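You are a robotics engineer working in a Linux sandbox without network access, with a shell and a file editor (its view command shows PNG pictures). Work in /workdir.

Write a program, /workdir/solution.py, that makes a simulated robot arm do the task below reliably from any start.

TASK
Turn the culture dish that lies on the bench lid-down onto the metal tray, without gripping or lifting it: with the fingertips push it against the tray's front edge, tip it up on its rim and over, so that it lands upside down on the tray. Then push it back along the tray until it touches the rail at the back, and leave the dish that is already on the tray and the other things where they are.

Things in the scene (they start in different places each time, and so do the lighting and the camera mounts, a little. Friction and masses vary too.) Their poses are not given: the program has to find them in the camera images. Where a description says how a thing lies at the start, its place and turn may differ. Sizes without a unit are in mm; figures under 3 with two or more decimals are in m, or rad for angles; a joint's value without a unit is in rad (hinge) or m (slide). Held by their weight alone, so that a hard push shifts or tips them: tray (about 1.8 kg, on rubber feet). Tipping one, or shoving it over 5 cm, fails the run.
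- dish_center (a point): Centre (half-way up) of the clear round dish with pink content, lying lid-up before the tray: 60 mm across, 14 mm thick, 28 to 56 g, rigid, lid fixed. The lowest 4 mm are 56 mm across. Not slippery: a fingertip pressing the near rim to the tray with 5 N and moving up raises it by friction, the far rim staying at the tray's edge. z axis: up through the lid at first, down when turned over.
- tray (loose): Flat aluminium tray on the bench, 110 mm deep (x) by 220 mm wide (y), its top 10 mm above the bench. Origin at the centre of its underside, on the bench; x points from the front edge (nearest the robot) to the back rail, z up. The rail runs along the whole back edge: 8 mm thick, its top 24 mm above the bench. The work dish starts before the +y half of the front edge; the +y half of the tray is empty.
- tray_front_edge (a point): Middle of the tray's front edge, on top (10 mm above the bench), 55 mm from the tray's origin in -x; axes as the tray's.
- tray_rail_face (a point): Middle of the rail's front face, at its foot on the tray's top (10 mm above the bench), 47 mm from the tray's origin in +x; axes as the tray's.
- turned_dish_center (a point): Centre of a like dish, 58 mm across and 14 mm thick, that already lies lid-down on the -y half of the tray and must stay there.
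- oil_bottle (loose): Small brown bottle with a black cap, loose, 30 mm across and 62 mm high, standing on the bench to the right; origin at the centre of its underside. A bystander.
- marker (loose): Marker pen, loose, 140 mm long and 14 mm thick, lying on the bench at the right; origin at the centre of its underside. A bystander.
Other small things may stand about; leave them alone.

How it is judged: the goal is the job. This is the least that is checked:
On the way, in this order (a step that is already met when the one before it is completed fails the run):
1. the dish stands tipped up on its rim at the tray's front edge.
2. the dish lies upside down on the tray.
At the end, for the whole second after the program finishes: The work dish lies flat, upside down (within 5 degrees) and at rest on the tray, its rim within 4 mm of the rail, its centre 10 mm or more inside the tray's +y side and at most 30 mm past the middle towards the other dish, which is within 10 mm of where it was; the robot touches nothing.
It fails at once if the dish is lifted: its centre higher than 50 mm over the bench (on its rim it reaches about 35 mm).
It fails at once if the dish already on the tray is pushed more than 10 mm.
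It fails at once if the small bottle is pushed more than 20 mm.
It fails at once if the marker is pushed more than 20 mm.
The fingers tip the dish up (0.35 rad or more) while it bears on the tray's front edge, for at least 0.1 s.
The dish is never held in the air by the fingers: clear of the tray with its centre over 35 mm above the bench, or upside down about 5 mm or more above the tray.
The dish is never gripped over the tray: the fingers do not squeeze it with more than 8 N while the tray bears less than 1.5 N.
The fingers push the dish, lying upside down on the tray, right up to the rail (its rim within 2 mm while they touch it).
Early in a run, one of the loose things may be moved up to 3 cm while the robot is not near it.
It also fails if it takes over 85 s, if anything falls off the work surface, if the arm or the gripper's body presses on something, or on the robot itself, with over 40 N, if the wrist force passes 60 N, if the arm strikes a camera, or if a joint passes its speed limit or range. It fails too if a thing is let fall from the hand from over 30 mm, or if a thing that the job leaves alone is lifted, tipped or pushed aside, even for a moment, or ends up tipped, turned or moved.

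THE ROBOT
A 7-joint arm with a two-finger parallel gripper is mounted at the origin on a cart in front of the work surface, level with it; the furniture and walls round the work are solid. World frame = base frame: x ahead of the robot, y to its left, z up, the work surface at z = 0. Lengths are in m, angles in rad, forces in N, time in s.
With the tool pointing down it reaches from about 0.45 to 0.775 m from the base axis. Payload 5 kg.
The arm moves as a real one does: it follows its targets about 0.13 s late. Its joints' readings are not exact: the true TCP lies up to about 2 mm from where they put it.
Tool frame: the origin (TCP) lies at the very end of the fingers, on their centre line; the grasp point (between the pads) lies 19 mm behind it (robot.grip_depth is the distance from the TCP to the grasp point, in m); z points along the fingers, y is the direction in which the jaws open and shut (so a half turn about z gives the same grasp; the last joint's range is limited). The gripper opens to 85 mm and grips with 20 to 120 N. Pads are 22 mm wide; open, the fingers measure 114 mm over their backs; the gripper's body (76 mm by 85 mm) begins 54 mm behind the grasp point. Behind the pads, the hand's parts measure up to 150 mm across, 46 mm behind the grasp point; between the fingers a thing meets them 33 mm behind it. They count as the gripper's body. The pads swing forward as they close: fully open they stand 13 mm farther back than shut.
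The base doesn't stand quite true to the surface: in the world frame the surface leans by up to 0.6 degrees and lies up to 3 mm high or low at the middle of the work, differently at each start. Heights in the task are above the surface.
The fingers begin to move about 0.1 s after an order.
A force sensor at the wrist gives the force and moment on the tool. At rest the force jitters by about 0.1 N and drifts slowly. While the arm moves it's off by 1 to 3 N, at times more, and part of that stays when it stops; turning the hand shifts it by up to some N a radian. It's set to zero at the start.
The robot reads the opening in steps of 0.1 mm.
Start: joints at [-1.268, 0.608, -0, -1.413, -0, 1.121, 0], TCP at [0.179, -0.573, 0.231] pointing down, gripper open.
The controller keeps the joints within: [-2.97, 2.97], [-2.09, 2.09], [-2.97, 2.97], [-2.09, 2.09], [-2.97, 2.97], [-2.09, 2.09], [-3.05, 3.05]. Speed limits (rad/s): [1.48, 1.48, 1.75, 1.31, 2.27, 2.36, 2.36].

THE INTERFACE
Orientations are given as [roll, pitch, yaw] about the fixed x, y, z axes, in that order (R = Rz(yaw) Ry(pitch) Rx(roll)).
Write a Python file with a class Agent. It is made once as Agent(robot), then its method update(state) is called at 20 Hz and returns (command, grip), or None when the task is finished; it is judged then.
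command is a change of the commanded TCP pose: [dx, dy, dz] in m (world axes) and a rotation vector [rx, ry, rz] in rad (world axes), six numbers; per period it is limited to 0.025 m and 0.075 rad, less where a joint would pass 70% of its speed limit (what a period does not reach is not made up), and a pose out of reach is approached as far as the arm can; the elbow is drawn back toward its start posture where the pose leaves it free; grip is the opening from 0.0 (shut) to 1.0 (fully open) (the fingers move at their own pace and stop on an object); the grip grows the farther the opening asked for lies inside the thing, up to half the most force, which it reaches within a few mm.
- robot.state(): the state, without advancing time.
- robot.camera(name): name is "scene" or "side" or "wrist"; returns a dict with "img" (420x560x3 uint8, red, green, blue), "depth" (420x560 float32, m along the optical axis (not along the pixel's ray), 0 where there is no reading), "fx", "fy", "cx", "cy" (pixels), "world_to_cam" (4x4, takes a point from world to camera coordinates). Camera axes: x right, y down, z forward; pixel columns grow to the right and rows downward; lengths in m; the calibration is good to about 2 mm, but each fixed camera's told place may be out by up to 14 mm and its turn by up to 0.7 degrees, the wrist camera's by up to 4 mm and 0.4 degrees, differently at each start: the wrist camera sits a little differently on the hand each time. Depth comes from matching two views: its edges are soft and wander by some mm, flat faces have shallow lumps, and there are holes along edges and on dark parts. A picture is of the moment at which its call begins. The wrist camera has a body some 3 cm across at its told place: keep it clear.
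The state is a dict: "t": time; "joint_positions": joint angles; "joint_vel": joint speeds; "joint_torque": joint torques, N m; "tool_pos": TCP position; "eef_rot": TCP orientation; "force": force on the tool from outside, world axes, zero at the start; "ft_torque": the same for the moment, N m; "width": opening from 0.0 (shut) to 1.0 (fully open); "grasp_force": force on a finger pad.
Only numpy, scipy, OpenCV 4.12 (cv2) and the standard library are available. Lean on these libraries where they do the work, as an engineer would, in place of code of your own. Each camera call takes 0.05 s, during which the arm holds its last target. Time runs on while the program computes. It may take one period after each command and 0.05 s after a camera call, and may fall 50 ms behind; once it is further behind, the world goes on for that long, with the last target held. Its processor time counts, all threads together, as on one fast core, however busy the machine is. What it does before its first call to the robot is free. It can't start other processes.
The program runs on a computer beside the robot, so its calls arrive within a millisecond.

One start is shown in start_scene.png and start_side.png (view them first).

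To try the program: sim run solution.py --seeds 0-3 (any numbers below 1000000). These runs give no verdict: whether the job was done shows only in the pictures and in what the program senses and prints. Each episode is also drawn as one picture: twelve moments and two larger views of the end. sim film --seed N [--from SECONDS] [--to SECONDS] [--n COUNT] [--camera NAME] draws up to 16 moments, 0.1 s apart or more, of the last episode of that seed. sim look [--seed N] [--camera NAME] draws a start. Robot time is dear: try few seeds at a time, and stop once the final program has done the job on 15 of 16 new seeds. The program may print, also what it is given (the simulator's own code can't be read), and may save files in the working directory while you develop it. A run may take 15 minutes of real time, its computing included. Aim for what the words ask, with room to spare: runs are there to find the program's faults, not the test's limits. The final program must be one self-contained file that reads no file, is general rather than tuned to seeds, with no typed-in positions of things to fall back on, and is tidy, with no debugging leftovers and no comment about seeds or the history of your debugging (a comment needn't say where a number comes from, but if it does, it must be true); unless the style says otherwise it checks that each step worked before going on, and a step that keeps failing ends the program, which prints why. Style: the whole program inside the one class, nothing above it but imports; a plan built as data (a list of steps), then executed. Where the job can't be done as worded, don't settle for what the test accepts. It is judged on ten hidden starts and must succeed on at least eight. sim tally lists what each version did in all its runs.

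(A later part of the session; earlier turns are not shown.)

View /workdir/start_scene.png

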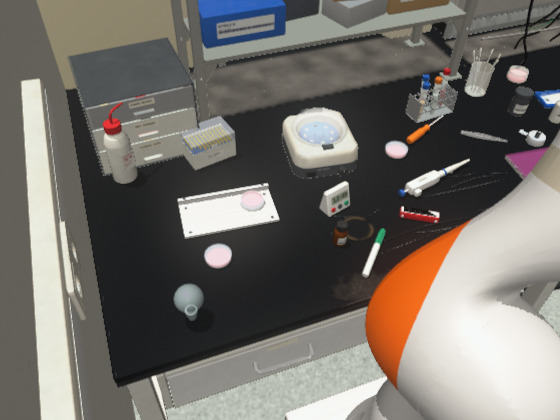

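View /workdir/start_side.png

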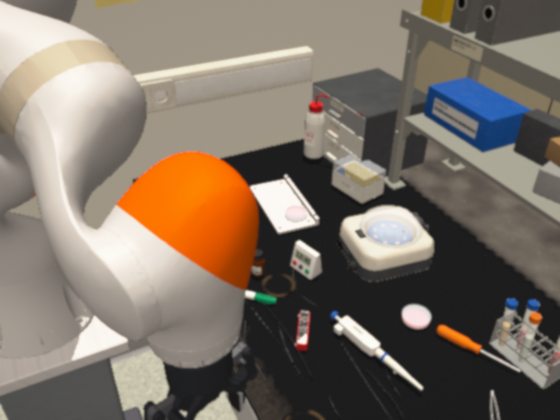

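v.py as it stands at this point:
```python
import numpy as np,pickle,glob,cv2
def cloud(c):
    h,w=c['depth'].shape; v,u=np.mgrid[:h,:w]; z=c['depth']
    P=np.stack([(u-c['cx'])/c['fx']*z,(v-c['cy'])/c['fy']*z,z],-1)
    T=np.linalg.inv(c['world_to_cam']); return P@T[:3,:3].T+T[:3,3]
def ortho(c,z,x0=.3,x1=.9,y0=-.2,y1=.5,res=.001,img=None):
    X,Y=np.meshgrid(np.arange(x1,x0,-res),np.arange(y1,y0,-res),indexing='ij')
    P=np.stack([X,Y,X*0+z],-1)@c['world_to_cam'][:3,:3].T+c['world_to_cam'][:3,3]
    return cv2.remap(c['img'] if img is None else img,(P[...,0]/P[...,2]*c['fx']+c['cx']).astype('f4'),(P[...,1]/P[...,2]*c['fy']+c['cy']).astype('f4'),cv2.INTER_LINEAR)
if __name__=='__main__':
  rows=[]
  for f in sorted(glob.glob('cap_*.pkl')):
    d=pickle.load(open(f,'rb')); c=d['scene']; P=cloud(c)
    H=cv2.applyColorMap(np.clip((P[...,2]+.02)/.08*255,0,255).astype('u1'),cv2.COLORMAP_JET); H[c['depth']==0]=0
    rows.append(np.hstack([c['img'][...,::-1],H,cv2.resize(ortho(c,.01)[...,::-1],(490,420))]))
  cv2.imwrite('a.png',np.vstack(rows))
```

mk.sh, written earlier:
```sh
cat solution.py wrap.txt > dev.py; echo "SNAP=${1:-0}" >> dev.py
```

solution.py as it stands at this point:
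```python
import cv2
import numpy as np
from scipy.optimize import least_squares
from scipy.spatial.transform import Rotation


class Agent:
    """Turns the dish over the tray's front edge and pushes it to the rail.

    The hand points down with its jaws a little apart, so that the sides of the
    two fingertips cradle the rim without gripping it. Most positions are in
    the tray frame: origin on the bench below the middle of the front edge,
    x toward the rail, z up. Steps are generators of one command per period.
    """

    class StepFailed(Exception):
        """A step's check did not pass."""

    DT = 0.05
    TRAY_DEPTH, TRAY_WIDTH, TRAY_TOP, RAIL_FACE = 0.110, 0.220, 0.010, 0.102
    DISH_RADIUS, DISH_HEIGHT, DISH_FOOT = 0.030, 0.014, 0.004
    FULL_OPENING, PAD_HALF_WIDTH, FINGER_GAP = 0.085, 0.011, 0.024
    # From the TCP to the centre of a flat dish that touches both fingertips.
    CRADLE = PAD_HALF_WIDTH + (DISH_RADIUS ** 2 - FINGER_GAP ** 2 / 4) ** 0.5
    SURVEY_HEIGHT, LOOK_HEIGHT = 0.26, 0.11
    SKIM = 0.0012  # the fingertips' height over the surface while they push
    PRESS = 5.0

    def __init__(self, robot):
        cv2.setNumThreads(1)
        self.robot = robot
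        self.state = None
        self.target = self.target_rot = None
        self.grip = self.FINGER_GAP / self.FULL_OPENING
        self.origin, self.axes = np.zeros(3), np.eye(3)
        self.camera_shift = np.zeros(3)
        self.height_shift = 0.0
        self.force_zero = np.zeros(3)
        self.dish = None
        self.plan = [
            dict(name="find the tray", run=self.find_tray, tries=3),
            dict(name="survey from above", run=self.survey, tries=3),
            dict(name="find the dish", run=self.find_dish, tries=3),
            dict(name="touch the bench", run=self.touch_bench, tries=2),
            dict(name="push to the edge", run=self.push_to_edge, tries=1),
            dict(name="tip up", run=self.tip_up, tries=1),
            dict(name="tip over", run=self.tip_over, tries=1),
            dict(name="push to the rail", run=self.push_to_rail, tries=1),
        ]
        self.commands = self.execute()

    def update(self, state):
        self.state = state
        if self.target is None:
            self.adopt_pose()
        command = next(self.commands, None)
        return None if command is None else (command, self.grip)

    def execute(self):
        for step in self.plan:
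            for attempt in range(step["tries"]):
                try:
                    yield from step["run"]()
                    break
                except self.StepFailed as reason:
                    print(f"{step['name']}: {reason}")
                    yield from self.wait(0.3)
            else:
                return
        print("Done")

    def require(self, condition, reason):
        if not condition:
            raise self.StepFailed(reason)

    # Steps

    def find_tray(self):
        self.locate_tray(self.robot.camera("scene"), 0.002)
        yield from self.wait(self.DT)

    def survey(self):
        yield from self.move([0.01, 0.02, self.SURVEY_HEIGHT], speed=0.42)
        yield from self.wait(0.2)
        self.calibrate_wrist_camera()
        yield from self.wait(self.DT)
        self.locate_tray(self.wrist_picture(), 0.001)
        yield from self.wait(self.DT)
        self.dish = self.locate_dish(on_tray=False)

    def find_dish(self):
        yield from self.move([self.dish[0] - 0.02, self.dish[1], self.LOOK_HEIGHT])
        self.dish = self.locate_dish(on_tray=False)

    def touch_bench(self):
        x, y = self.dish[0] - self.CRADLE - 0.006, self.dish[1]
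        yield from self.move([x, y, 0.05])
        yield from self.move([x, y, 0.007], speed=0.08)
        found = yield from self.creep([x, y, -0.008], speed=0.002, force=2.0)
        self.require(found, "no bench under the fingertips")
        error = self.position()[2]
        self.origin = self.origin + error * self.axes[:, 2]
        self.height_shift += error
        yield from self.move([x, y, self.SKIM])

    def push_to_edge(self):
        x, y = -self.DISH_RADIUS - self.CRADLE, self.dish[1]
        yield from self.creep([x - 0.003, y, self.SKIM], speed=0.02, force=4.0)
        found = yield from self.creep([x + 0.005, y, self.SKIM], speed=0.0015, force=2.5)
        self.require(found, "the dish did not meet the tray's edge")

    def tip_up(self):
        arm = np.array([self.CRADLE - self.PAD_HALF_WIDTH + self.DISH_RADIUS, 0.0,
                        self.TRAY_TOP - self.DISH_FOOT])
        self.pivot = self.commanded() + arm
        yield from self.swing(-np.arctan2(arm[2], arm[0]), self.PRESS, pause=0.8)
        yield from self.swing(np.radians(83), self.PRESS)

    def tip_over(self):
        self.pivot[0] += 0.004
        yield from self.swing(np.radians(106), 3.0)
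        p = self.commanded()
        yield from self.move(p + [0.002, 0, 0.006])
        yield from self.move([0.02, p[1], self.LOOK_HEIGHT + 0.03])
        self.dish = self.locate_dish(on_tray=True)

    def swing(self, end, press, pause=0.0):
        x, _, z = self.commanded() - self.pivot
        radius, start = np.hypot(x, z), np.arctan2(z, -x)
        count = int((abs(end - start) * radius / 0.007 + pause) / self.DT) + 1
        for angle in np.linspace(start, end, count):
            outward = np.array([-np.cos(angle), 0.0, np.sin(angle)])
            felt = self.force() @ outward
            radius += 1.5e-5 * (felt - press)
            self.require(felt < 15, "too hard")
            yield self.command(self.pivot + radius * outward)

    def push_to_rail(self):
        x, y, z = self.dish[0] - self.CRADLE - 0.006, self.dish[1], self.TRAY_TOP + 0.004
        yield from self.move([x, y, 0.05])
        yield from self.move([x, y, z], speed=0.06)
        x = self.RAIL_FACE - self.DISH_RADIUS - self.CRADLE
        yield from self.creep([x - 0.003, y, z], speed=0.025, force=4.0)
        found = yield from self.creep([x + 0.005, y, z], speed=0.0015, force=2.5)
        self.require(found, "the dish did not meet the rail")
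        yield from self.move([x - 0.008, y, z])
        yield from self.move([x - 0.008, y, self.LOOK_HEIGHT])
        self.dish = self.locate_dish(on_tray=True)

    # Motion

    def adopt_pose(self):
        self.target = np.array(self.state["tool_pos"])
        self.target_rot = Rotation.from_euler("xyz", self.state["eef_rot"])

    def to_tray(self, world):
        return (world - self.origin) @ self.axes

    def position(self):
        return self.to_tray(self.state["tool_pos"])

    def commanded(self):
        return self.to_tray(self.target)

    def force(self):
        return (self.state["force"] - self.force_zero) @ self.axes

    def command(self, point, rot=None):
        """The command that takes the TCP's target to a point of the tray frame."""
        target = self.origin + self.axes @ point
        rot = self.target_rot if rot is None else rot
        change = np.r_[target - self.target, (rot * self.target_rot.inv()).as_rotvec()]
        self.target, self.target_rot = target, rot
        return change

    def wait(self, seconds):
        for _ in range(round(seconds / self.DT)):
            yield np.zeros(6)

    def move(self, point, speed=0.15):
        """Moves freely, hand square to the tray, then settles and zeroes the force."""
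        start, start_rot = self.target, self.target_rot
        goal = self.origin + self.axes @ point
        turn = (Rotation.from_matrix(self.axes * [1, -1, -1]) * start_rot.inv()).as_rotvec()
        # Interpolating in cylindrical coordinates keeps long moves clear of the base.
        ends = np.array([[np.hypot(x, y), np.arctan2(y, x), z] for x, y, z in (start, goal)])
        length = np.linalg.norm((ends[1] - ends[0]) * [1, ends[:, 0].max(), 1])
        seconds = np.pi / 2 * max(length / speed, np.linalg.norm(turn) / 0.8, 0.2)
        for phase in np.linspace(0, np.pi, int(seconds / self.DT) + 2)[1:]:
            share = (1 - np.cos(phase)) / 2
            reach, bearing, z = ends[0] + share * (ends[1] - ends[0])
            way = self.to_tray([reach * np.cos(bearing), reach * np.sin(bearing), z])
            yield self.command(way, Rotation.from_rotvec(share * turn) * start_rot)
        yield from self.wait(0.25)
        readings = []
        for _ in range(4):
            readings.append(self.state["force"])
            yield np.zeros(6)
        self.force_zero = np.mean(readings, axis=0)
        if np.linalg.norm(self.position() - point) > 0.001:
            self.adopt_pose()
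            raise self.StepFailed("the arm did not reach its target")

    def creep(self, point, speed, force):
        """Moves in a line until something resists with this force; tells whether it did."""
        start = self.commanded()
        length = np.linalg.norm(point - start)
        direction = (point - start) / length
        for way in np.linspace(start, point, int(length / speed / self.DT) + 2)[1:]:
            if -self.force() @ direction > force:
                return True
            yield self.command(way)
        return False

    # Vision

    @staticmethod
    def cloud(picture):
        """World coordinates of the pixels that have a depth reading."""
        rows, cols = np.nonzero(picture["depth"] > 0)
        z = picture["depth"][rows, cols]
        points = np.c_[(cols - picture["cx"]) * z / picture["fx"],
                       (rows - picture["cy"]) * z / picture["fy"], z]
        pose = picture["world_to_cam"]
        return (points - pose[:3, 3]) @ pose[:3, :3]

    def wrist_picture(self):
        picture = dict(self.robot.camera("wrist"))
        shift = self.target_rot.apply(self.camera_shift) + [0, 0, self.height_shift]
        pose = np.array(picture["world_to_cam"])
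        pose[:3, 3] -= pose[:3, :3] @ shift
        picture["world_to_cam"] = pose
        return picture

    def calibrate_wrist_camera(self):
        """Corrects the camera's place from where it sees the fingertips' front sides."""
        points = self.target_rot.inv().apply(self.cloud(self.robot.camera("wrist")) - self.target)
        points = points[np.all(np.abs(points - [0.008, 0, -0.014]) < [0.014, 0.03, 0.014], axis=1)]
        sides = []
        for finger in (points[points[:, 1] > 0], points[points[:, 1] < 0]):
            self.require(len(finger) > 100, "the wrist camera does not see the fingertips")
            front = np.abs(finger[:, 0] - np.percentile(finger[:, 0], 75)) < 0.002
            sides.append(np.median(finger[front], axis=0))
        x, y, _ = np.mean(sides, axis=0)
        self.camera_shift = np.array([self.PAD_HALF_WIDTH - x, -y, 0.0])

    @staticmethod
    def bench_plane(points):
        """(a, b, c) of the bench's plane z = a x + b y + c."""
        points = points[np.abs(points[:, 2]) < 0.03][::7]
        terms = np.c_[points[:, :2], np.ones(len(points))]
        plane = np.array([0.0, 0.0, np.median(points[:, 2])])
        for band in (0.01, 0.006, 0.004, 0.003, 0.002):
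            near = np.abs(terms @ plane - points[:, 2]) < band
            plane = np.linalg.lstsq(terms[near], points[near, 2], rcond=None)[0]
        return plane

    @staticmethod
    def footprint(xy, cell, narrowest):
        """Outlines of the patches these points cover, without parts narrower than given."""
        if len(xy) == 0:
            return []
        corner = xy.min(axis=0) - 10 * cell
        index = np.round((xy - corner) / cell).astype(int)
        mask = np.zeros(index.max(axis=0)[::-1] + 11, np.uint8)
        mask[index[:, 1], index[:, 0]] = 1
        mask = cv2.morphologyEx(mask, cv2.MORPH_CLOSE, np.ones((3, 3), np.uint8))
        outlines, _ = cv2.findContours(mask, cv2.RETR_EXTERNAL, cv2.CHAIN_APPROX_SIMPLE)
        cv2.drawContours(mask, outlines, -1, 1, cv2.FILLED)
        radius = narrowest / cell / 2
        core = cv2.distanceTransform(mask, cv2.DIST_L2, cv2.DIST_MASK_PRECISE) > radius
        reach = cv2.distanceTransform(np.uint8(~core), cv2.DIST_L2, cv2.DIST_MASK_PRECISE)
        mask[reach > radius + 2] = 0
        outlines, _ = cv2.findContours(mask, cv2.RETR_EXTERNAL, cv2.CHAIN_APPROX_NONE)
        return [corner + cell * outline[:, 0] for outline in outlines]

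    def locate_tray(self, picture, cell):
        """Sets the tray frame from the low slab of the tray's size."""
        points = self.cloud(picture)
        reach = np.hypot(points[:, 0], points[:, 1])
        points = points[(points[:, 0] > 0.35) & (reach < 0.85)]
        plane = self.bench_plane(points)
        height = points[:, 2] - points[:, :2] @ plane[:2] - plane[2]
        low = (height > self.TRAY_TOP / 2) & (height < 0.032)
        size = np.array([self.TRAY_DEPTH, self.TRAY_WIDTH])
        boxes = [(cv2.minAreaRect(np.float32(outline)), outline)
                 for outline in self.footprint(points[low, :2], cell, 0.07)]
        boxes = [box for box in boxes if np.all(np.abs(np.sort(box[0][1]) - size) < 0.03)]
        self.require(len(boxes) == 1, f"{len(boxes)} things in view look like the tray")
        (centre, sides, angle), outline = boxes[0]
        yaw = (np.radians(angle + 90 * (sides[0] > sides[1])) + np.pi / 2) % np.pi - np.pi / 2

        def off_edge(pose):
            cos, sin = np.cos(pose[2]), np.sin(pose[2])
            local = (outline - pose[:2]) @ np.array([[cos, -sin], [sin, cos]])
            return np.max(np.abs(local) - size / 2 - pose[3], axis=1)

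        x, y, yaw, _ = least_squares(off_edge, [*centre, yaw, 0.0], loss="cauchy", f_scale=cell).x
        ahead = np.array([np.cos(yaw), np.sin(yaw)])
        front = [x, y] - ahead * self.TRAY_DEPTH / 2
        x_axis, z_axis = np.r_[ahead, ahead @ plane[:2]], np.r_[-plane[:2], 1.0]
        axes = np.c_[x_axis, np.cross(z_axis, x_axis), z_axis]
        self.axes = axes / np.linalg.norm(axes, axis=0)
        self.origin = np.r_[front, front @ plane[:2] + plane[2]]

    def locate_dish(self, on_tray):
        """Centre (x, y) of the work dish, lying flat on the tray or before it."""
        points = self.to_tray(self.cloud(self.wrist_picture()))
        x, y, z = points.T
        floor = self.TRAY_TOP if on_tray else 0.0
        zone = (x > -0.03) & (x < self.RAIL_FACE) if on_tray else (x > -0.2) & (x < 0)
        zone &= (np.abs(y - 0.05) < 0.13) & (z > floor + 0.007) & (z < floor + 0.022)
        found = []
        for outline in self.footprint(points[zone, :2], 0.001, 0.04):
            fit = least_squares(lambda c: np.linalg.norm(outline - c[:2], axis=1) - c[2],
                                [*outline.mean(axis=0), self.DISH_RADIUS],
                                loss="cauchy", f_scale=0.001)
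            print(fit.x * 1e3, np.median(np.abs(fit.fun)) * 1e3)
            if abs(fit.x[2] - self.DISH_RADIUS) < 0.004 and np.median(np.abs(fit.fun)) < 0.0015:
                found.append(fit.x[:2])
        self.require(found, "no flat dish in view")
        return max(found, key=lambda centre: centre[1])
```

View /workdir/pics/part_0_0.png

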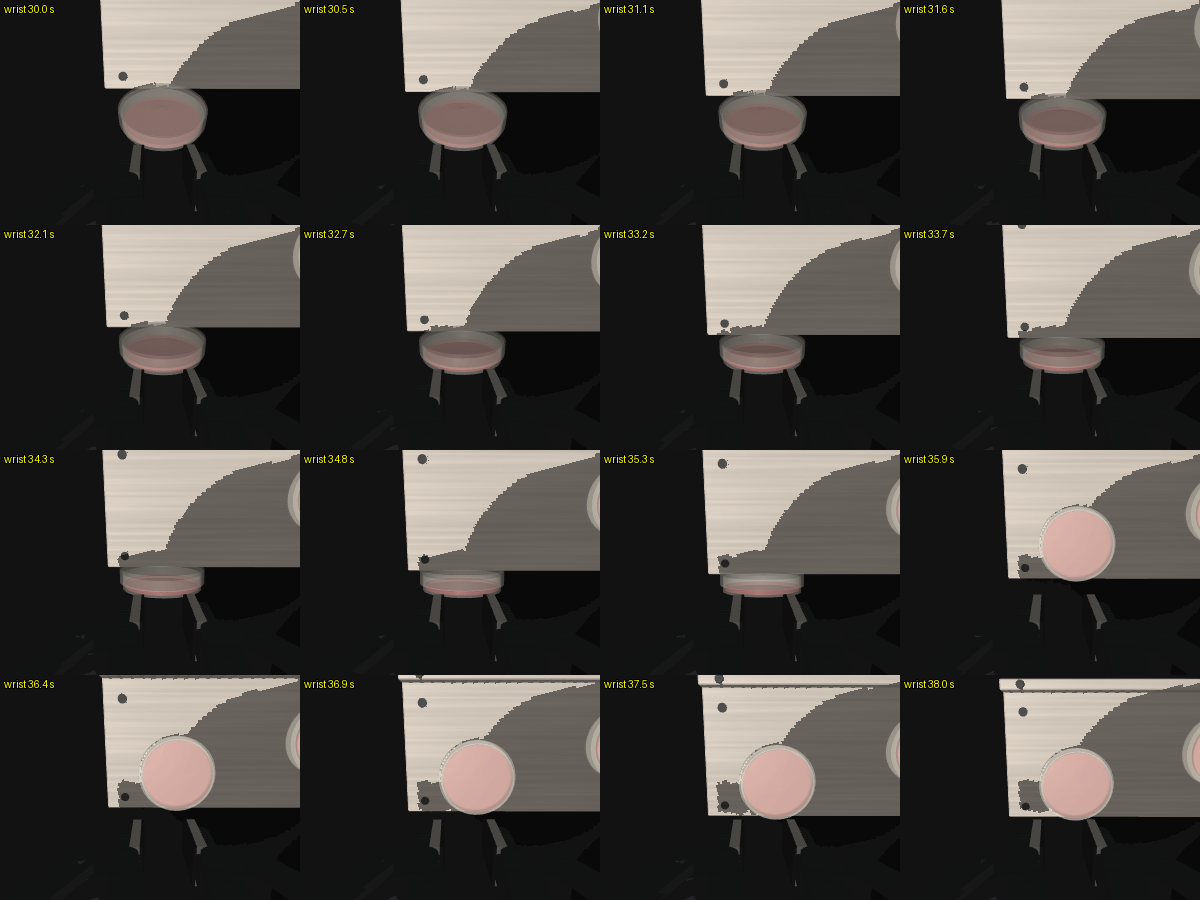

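```bash
cd /workdir; sim film --seed 0 --from 35.0 --to 36.1 --n 12 --camera wrist; cp $(ls -t pics/part* | head -1) a.png
```

View /workdir/a.png

```text
picture: /workdir/pics/part_1_0.png
```

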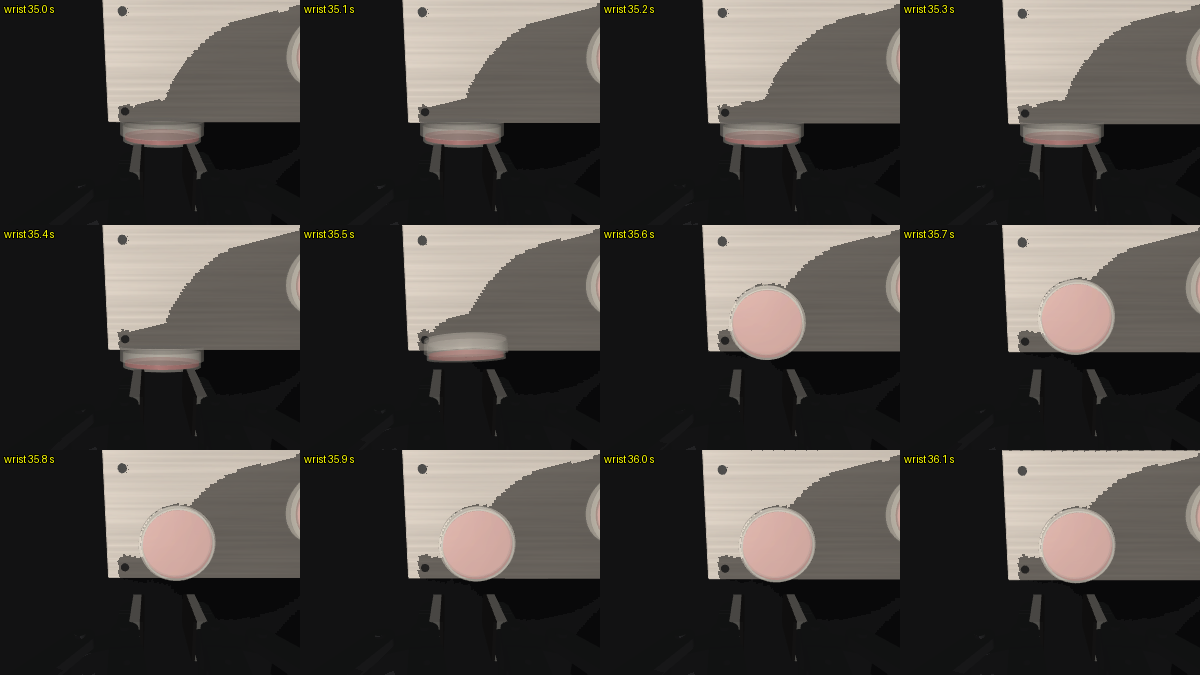

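```bash
cd /workdir; mkdir -p L; for s in $(seq 100 159); do f=$(sim look --seed $s --camera scene | awk '{print $2}'); mv $f L/$s.png; done; python3 - <<'E'
import cv2,numpy as np
I=[]
for s in range(100,160):
    i=cv2.imread(f'L/{s}.png')[160:340,110:310].copy(); cv2.putText(i,str(s),(2,175),0,.45,(0,255,0)); I.append(i)
cv2.imwrite('a.png',np.vstack([np.hstack(I[k:k+10]) for k in range(0,60,10)]))
E
```

View /workdir/a.png

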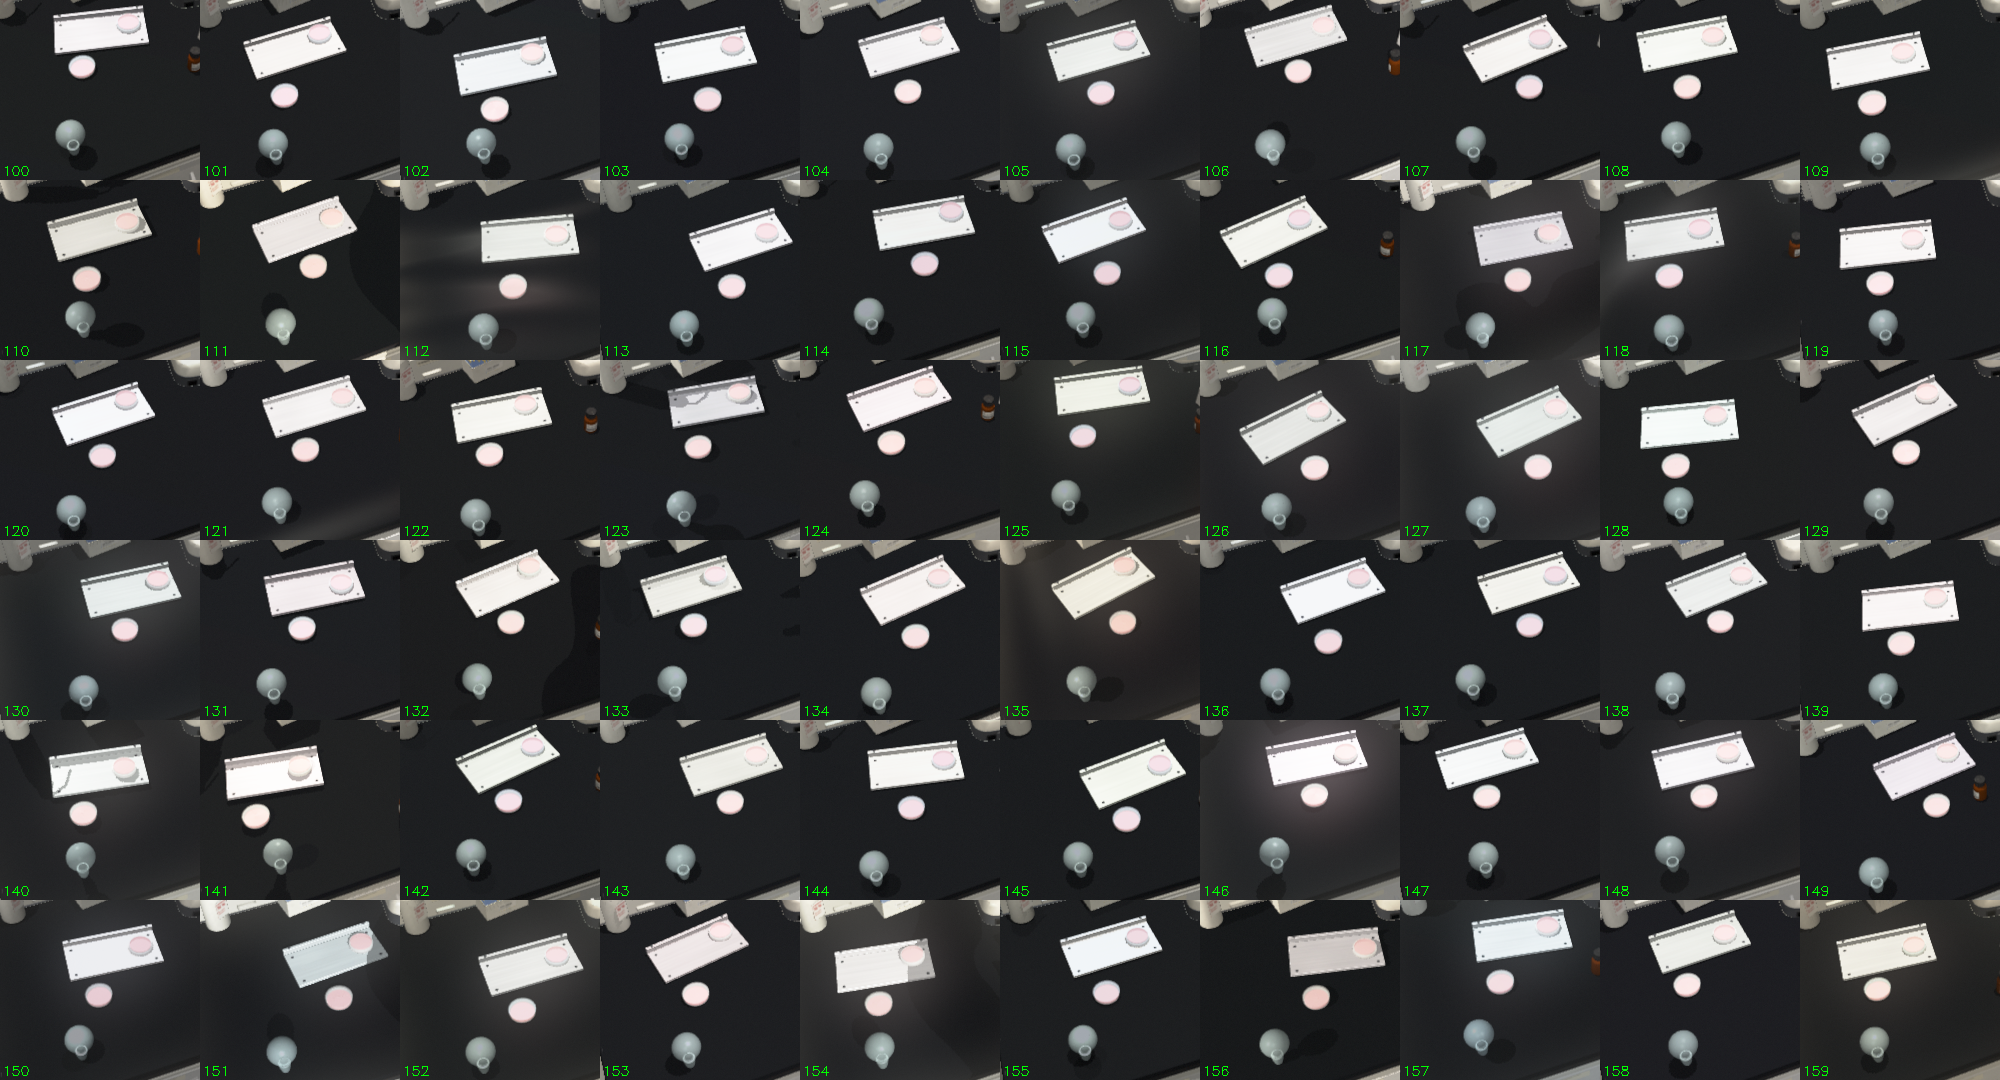

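```bash
cd /workdir; python3 - <<'E'
s=open('solution.py').read()
head='''import cv2
import numpy as np
from scipy.optimize import least_squares
from scipy.spatial.transform import Rotation


class Agent:
    """Turns the dish over the tray's front edge and pushes it to the rail.

    The hand points down with its jaws a little apart, so that the front sides
    of the two fingertips cradle the rim without gripping it. Positions are in
    the tray frame unless they say otherwise: origin on the bench below the
    middle of the front edge, x toward the rail, z up. Each step of the plan is
    a generator that yields one command per period.
    """

    class StepFailed(Exception):
        """A step's check did not pass."""

    DT = 0.05
    TRAY_DEPTH, TRAY_WIDTH, TRAY_TOP, RAIL_FACE = 0.110, 0.220, 0.010, 0.102
    DISH_RADIUS, DISH_FOOT, LID_OVERHANG = 0.030, 0.004, 0.004
    FULL_OPENING, PAD_HALF_WIDTH, FINGER_GAP = 0.085, 0.011, 0.024
    # From the TCP to the centre of a flat dish that touches both fingertips.
    CRADLE = PAD_HALF_WIDTH + (DISH_RADIUS ** 2 - FINGER_GAP ** 2 / 4) ** 0.5
    RUN_UP = 0.005  # room between the fingertips and the dish as they come down
    # Boxes round the hand: (height over the TCP where each begins, half x, half y).
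    HAND = ((0.0, 0.013, 0.03), (0.035, 0.021, 0.06), (0.07, 0.043, 0.06))
    LANE = (0.03, 0.075)  # dish y that is well clear of the other dish and the tray's side
    SURVEY_HEIGHT, LOOK_HEIGHT, HOVER_HEIGHT = 0.26, 0.14, 0.04
    SKIM_BENCH, SKIM_TRAY = 0.0015, TRAY_TOP + 0.004  # fingertip heights for pushing
    MAX_FAILURES = 3

    def __init__(self, robot):
        cv2.setNumThreads(1)
        self.robot = robot
        self.state = None
        self.target = self.target_rot = None  # commanded TCP pose, world frame
        self.origin, self.axes = np.zeros(3), np.eye(3)  # the tray frame
        self.camera_shift = np.zeros(3)  # wrist camera correction, tool frame
        self.height_shift = 0.0  # wrist camera correction found by touching the bench
        self.force_zero = np.zeros(3)
        self.dish = self.pivot = None
        # Rows: name, action, the step to go back to if it fails.
        self.plan = [
            ("find tray", self.find_tray, "find tray"),
            ("survey", self.survey, "find tray"),
            ("check room", self.check_room, "survey"),
            ("sight dish", self.sight_dish, "survey"),
            ("touch bench", self.touch_bench, "survey"),
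            ("push to edge", self.push_to_edge, "survey"),
            ("tip up", self.tip_up, "survey"),
            ("tip over", self.tip_over, "check landing"),
            ("check landing", self.check_landing, "check landing"),
            ("push to rail", self.push_to_rail, "check landing"),
            ("check result", self.check_result, "check landing"),
        ]
        self.commands = self.execute()

    def update(self, state):
        self.state = state
        if self.target is None:
            self.adopt_pose()
        command = next(self.commands, None)
        return None if command is None else (command, self.FINGER_GAP / self.FULL_OPENING)

    def execute(self):
        names = [name for name, _, _ in self.plan]
        failures = dict.fromkeys(names, 0)
        index = 0
        while index < len(self.plan):
            name, action, back_to = self.plan[index]
            try:
                yield from action()
                index += 1
            except self.StepFailed as reason:
                failures[name] += 1
                print(f"Step '{name}' failed: {reason}.")
                yield from self.withdraw()
                if failures[name] == self.MAX_FAILURES:
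                    print(f"Giving up: step '{name}' keeps failing.")
                    return
                index = names.index(back_to)
        print("Done: the dish lies upside down on the tray, at the rail.")

    def require(self, condition, reason):
        if not condition:
            raise self.StepFailed(reason)

    # Steps

    def find_tray(self):
        yield from self.wait(self.DT)
        self.locate_tray(self.cloud(self.robot.camera("scene")), cell=0.002)

    def survey(self):
        yield from self.move([0.005, 0.02, self.SURVEY_HEIGHT], speed=0.42)
        self.calibrate_wrist_camera()
        points = self.wrist_cloud()
        self.locate_tray(points, cell=0.001)
        self.dish = self.locate_dish(self.to_tray(points), on_tray=False)

    def check_room(self):
        """Looks at the place where the hand is to come down behind the dish."""
        yield from self.move([self.dish[0] - 0.075, self.dish[1], self.LOOK_HEIGHT + 0.02])
        points = self.to_tray(self.wrist_cloud())
        apart = np.linalg.norm(points[:, :2] - self.dish, axis=1) > self.DISH_RADIUS + 0.008
        points = points[apart & (points[:, 2] > 0.008)] - self.behind_dish(0.0)
        for bottom, *half in self.HAND:
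            inside = (points[:, 2] > bottom) & np.all(np.abs(points[:, :2]) < half, axis=1)
            self.require(inside.sum() < 60, "something stands in the hand's way behind the dish")

    def sight_dish(self):
        yield from self.move([self.dish[0] - 0.005, self.dish[1], self.LOOK_HEIGHT])
        points = self.to_tray(self.wrist_cloud())
        self.dish = self.locate_dish(points, on_tray=False)
        self.require(self.tray_in_place(points), "the tray has moved")

    def touch_bench(self):
        """Comes down behind the dish and takes the bench's height by touch."""
        yield from self.move(self.behind_dish(self.HOVER_HEIGHT))
        yield from self.move(self.behind_dish(0.007), speed=0.08)
        touched = yield from self.creep(self.behind_dish(-0.009), speed=0.002, force=2.0)
        self.require(touched, "no bench under the fingertips")
        error = self.position()[2]
        self.origin = self.origin + error * self.axes[:, 2]
        self.height_shift += error
        yield from self.move(self.behind_dish(self.SKIM_BENCH))
        self.dish = self.locate_dish(self.to_tray(self.wrist_cloud()), on_tray=False)

    def push_to_edge(self):
        yield from self.push(0.0, self.SKIM_BENCH, "the tray's edge")

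    def tip_up(self):
        """Raises the near rim until the dish stands on the tray's edge."""
        rim_to_edge = np.array([self.CRADLE - self.PAD_HALF_WIDTH + self.DISH_RADIUS, 0.0,
                                self.TRAY_TOP - self.DISH_FOOT])
        self.pivot = self.commanded() + rim_to_edge
        yield from self.swing(np.radians(83), press=(5.0, 4.0))

    def tip_over(self):
        """Leans the dish well past its balance, now about its lid's corner, and lets go."""
        self.pivot[0] += self.LID_OVERHANG
        yield from self.swing(np.radians(112), press=(4.0, 2.0))
        yield from self.move(self.commanded() + [0.0, 0.0, 0.008])

    def check_landing(self):
        yield from self.move([0.03, self.dish[1], self.LOOK_HEIGHT])
        self.dish = self.locate_dish(self.to_tray(self.wrist_cloud()), on_tray=True)

    def push_to_rail(self):
        yield from self.move(self.behind_dish(self.HOVER_HEIGHT))
        yield from self.move(self.behind_dish(self.SKIM_TRAY), speed=0.06)
        yield from self.push(self.RAIL_FACE, self.SKIM_TRAY, "the rail")
        yield from self.wait(0.3)
        yield from self.move(self.commanded() - [0.006, 0.0, 0.0], speed=0.015)

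    def check_result(self):
        yield from self.move(np.r_[self.commanded()[:2], self.HOVER_HEIGHT])
        yield from self.move([0.05, self.dish[1], self.LOOK_HEIGHT])
        self.dish = self.locate_dish(self.to_tray(self.wrist_cloud()), on_tray=True)
        gap = self.RAIL_FACE - self.dish[0] - self.DISH_RADIUS
        self.require(gap < 0.003, f"the dish lies {gap * 1000:.0f} mm from the rail")
        self.require(-0.03 < self.dish[1] < self.TRAY_WIDTH / 2 - 0.01,
                     "the dish is not on the tray's free half")

    # Motion in contact

    def behind_dish(self, height):
        return np.array([self.dish[0] - self.CRADLE - self.RUN_UP, self.dish[1], height])

    def push(self, face_x, height, name):
        """Pushes the dish against the face at this x, steering it gently into the lane."""
        contact = face_x - self.DISH_RADIUS - self.CRADLE
        steer = 0.25 * max(face_x - self.DISH_RADIUS - self.dish[0] - 0.005, 0.0)
        y = self.dish[1] + np.clip(np.clip(self.dish[1], *self.LANE) - self.dish[1], -steer, steer)
        legs = (([self.dish[0] - self.CRADLE - 0.003, self.dish[1], height], 0.008),
                ([max(contact - 0.003, self.dish[0] - self.CRADLE - 0.002), y, height], 0.02))
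        for point, speed in legs:
            blocked = yield from self.creep(point, speed, force=4.0)
            self.require(not blocked, f"the dish stuck short of {name}")
        met = yield from self.creep([contact + 0.007, y, height], speed=0.002, force=2.5)
        self.require(met, f"the dish did not meet {name}")

    def swing(self, end, press):
        """Circles the pivot up to this angle above the near side, pressing toward it.

        The pressing force goes from press[0] to press[1], held by adjusting the radius.
        """
        x, _, z = self.commanded() - self.pivot
        radius, start = np.hypot(x, z), np.arctan2(z, -x)
        count = int((end - start) * radius / 0.008 / self.DT)
        slack = 0.0
        for angle, wanted in zip(np.linspace(start, end, count), np.linspace(*press, count)):
            outward = np.array([-np.cos(angle), 0.0, np.sin(angle)])
            felt = self.force() @ outward
            slack = slack + self.DT if felt < 0.7 else 0.0
            self.require(slack < 0.8, "the dish slipped from the fingertips")
            self.require(felt < 14.0, "the dish jammed")
            radius += 1.8e-5 * (felt - wanted)
            yield self.command(self.pivot + radius * outward)

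    def withdraw(self):
        """Eases off whatever the fingertips touch and rises clear."""
        here = self.commanded()
        if here[2] < self.LOOK_HEIGHT - 0.01:
            yield from self.glide(here + [-0.002, 0.0, 0.002], speed=0.02)
            yield from self.glide([here[0] - 0.002, here[1], self.LOOK_HEIGHT], speed=0.15)
        yield from self.wait(0.5)
        self.adopt_pose()

'''
a=s.index('    def adopt_pose'); b=s.index('    def move(self')
mid='    # Motion\n\n'+s[a:b]
a=s.index('    def move(self'); b=s.index('    def creep(')
mv=s[a:b]
mv=mv.replace('''    def move(self, point, speed=0.15):
        """Moves freely, hand square to the tray, then settles and zeroes the force."""''','''    def glide(self, point, speed):
        """Moves smoothly through free space, turning the hand square to the tray."""''')
mv=mv[:mv.index('        yield from self.wait(0.25)')]+'''
    def move(self, point, speed=0.2):
        """Glides to a point, settles there and zeroes the force reading."""
        yield from self.glide(point, speed)
        yield from self.wait(0.25)
        readings = []
        for _ in range(4):
            readings.append(self.state["force"])
            yield from self.wait(self.DT)
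        self.force_zero = np.mean(readings, axis=0)
        self.require(np.linalg.norm(self.position() - point) < 0.001,
                     "the arm did not reach its target")

'''
a=s.index('    def creep('); b=s.index('    def wrist_picture')
cr=s[a:b]
wc='''    def wrist_cloud(self):
        """Corrected world points from the wrist camera, without the hand and its soft edges."""
        picture = self.robot.camera("wrist")
        depth = picture["depth"]
        hand = np.uint8((depth > 0) & (depth < 0.165))
        if self.commanded()[2] > self.HOVER_HEIGHT:
            depth = np.where(cv2.dilate(hand, np.ones((17, 17), np.uint8)), 0, depth)
        shift = self.target_rot.apply(self.camera_shift) + [0.0, 0.0, self.height_shift]
        return self.cloud({**picture, "depth": depth}) + shift

'''
a=s.index('    def calibrate_wrist_camera'); b=s.index('    def locate_dish')
vis=s[a:b].replace('def locate_tray(self, picture, cell)','def locate_tray(self, points, cell)').replace('''tray's size."""
        points = self.cloud(picture)
''','''tray's size among these world points."""
''')
tail='''    def tray_in_place(self, points):
        """Whether the heights just inside and outside the tray's outline are as expected."""
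        half = np.array([self.TRAY_DEPTH, self.TRAY_WIDTH]) / 2
        outside = np.max(np.abs(points[:, :2] - [half[0], 0.0]) - half, axis=1)
        band = (np.abs(outside) > 0.004) & (np.abs(outside) < 0.01)
        band &= np.linalg.norm(points[:, :2] - self.dish, axis=1) > self.DISH_RADIUS + 0.005
        agree = (points[band, 2] > self.TRAY_TOP / 2) == (outside[band] < 0)
        return band.any() and agree.mean() > 0.95

    def locate_dish(self, points, on_tray):
        """Centre (x, y) of the work dish, lying flat on the tray or before it."""
        x, y, z = points.T
        floor = self.TRAY_TOP if on_tray else 0.0
        zone = (x > -0.03) & (x < self.RAIL_FACE) if on_tray else (x > -0.2) & (x < 0)
        zone &= np.abs(y - self.TRAY_WIDTH / 4) < self.TRAY_WIDTH / 2
        zone &= (z > floor + 0.008) & (z < floor + 0.02)
        found = []
        for outline in self.footprint(points[zone, :2], 0.001, 0.04):
            fit = least_squares(lambda c: np.linalg.norm(outline - c[:2], axis=1) - c[2],
                                [*outline.mean(axis=0), self.DISH_RADIUS],
                                loss="cauchy", f_scale=0.001)
            if abs(fit.x[2] - self.DISH_RADIUS) < 0.004 and np.median(np.abs(fit.fun)) < 0.002:
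                found.append(fit.x[:2])
        self.require(found, f"no dish lies flat {'on' if on_tray else 'before'} the tray")
        return max(found, key=lambda centre: centre[1])
'''
open('solution.py','w').write(head+mid+mv+cr+wc+vis+tail)
E
cat > wrap.txt <<'E'


import pickle, time
Base=Agent
class Agent(Base):
    def __init__(s, robot):
        class Rb:
            def camera(_,n):
                c=robot.camera(n); s.pics.append((s.tag,n,c,s.state,s.origin,s.axes,s.camera_shift,s.height_shift)); return c
            def state(_): return robot.state()
        s.pics=[]; s.log=[]; s.tag=''; s.n=0
        super().__init__(Rb())
        def mk(f,name):
            def g():
                s.tag=name; yield from f()
            return g
        s.plan[:]=[(n,mk(f,n),b) for n,f,b in s.plan]
    def locate_dish(s,p,on_tray):
        r=super().locate_dish(p,on_tray); print(' %.1f'%s.state['t'],s.tag,'dish',np.round(r*1e3,1)); return r
    def locate_tray(s,p,cell):
        super().locate_tray(p,cell); print(' tray',np.round(s.origin*1e3),'%.1f'%np.degrees(np.arctan2(s.axes[1,0],s.axes[0,0])),np.round(s.camera_shift*1e3,1))
    def update(s,st):
        r=super().update(st); s.n+=1
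        s.log.append((s.tag,st['t'],s.commanded(),s.position(),s.force(),st['ft_torque']@s.axes,st['width'],st['grasp_force']))
        if SNAP and s.tag=='tip over' and s.n%SNAP==0: s.robot.camera('wrist')
        if r is None:
            pickle.dump((s.log,s.pics[-18:]),open('d/run_%d.pkl'%int(time.time()*100),'wb'))
        return r
E
cat > plot.py <<'E'
from v import *; import sys
n=int(sys.argv[1]); rows=[]
for f in sorted(glob.glob('d/run_*'))[-n:]:
    log,pics=pickle.load(open(f,'rb')); im=np.full((210,1100,3),255,'u1')
    T=np.array([l[1] for l in log]); F=np.array([l[4] for l in log]); M=np.array([l[5] for l in log]); G=np.array([l[7] for l in log])
    X=lambda t:((t-10)*24).astype(int); Y=lambda v:(150-v*12).astype(int)
    for v in(0,5,10): cv2.line(im,(0,150-v*12),(1100,150-v*12),(200,200,200))
    for v,c in((-F[:,0],(0,0,255)),(F[:,1],(0,160,0)),(F[:,2],(255,0,0)),(G,(0,180,220)),(np.hypot(F[:,0],F[:,2]),(0,0,0))): cv2.polylines(im,[np.c_[X(T),Y(v)]],False,c)
    last=None
    for l in log:
        if l[0]!=last: x=int((l[1]-10)*24); cv2.line(im,(x,0),(x,210),(150,150,150)); cv2.putText(im,l[0],(x,12+12*(len(l[0])%2)),0,.4,(0,0,0))
        last=l[0]
    W=[p for p in pics if p[1]=='wrist']; ims=[[p for p in W if p[0]==t] for t in('check landing','check result')]
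    rows.append(np.hstack([im]+[cv2.resize((i[-1] if i else W[-1])[2]['img'][...,::-1],(280,210)) for i in ims]))
    e=[l for l in log if l[0]=='push to edge']; r=[l for l in log if l[0]=='push to rail']
    print(f[-8:],'edge contact',e and round(e[-1][3][0]*1e3,1),'rail',r and round(max(l[3][0] for l in r)*1e3,1),'hshift %.1f'%(pics[-1][7]*1e3))
cv2.imwrite('b.png',np.vstack(rows))
E
sh mk.sh 0; sim run dev.py --seeds 1-3; python3 plot.py 3
```

View /workdir/b.png

```text
seed 1: ran (9.28 s, 0.13 s of it while the program computed)
  peaks (forces smoothed over 0.04 s; joint_speed as a share of its limit): {'wrist_N': 0.75, 'joint_speed': 0.38}
  printed:
     tray [638. 130.  -9.] 11.8 [0. 0. 0.]
     tray [628. 125.  -2.] 12.7 [2.6 2.2 0. ]
    Step 'survey' failed: no dish lies flat before the tray.
     tray [637. 130.  -9.] 11.0 [2.6 2.2 0. ]
     tray [627. 126.  -2.] 12.8 [2.7 2.2 0. ]
    Step 'survey' failed: no dish lies flat before the tray.
     tray [640. 129.  -9.] 11.9 [2.7 2.2 0. ]
     tray [627. 126.  -2.] 12.7 [2.5 2.2 0. ]
    Step 'survey' failed: no dish lies flat before the tray.
    Giving up: step 'survey' keeps failing.
seed 2: ran (45.78 s, 0.18 s of it while the program computed)
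  peaks (forces smoothed over 0.04 s; joint_speed as a share of its limit): {'wrist_N': 8.56, 'joint_speed': 0.4}
  printed:
     tray [609. 149.  -9.] -11.6 [0. 0. 0.]
     tray [608. 131.  -2.] -11.8 [ 3.8 -0.9  0. ]
     4.4 survey dish [-60.8  58. ]
     7.4 sight dish dish [-63.5  57.2]
     13.1 touch bench dish [-63.3  57.8]
    Step 'tip over' failed: the dish slipped from the fingertips.
     33.7 check landing dish [30.8 62. ]
     44.4 check result dish [71.7 60.1]
    Done: the dish lies upside down on the tray, at the rail.
seed 3: ran (9.21 s, 0.21 s of it while the program computed)
  peaks (forces smoothed over 0.04 s; joint_speed as a share of its limit): {'wrist_N': 0.78, 'joint_speed': 0.4}
  printed:
     tray [586. 142.  -6.] 3.7 [0. 0. 0.]
     tray [580. 137.  -2.] 2.5 [ 0.7 -0.3  0. ]
    Step 'survey' failed: no dish lies flat before the tray.
     tray [585. 143.  -6.] 4.8 [ 0.7 -0.3  0. ]
     tray [580. 137.  -2.] 2.3 [ 0.7 -0.4  0. ]
    Step 'survey' failed: no dish lies flat before the tray.
     tray [584. 146.  -6.] 1.7 [ 0.7 -0.4  0. ]
     tray [580. 138.  -2.] 2.2 [ 0.8 -0.5  0. ]
    Step 'survey' failed: no dish lies flat before the tray.
    Giving up: step 'survey' keeps failing.
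seed 1 drawn, picture: /workdir/pics/film_11_1.png
seed 2 drawn, picture: /workdir/pics/film_11_2.png
seed 3 drawn, picture: /workdir/pics/film_11_3.png
3 run
5259.pkl edge contact [] rail [] hshift 0.0
5292.pkl edge contact [] rail [] hshift 0.0
3479.pkl edge contact -67.5 rail 34.8 hshift 2.6
```

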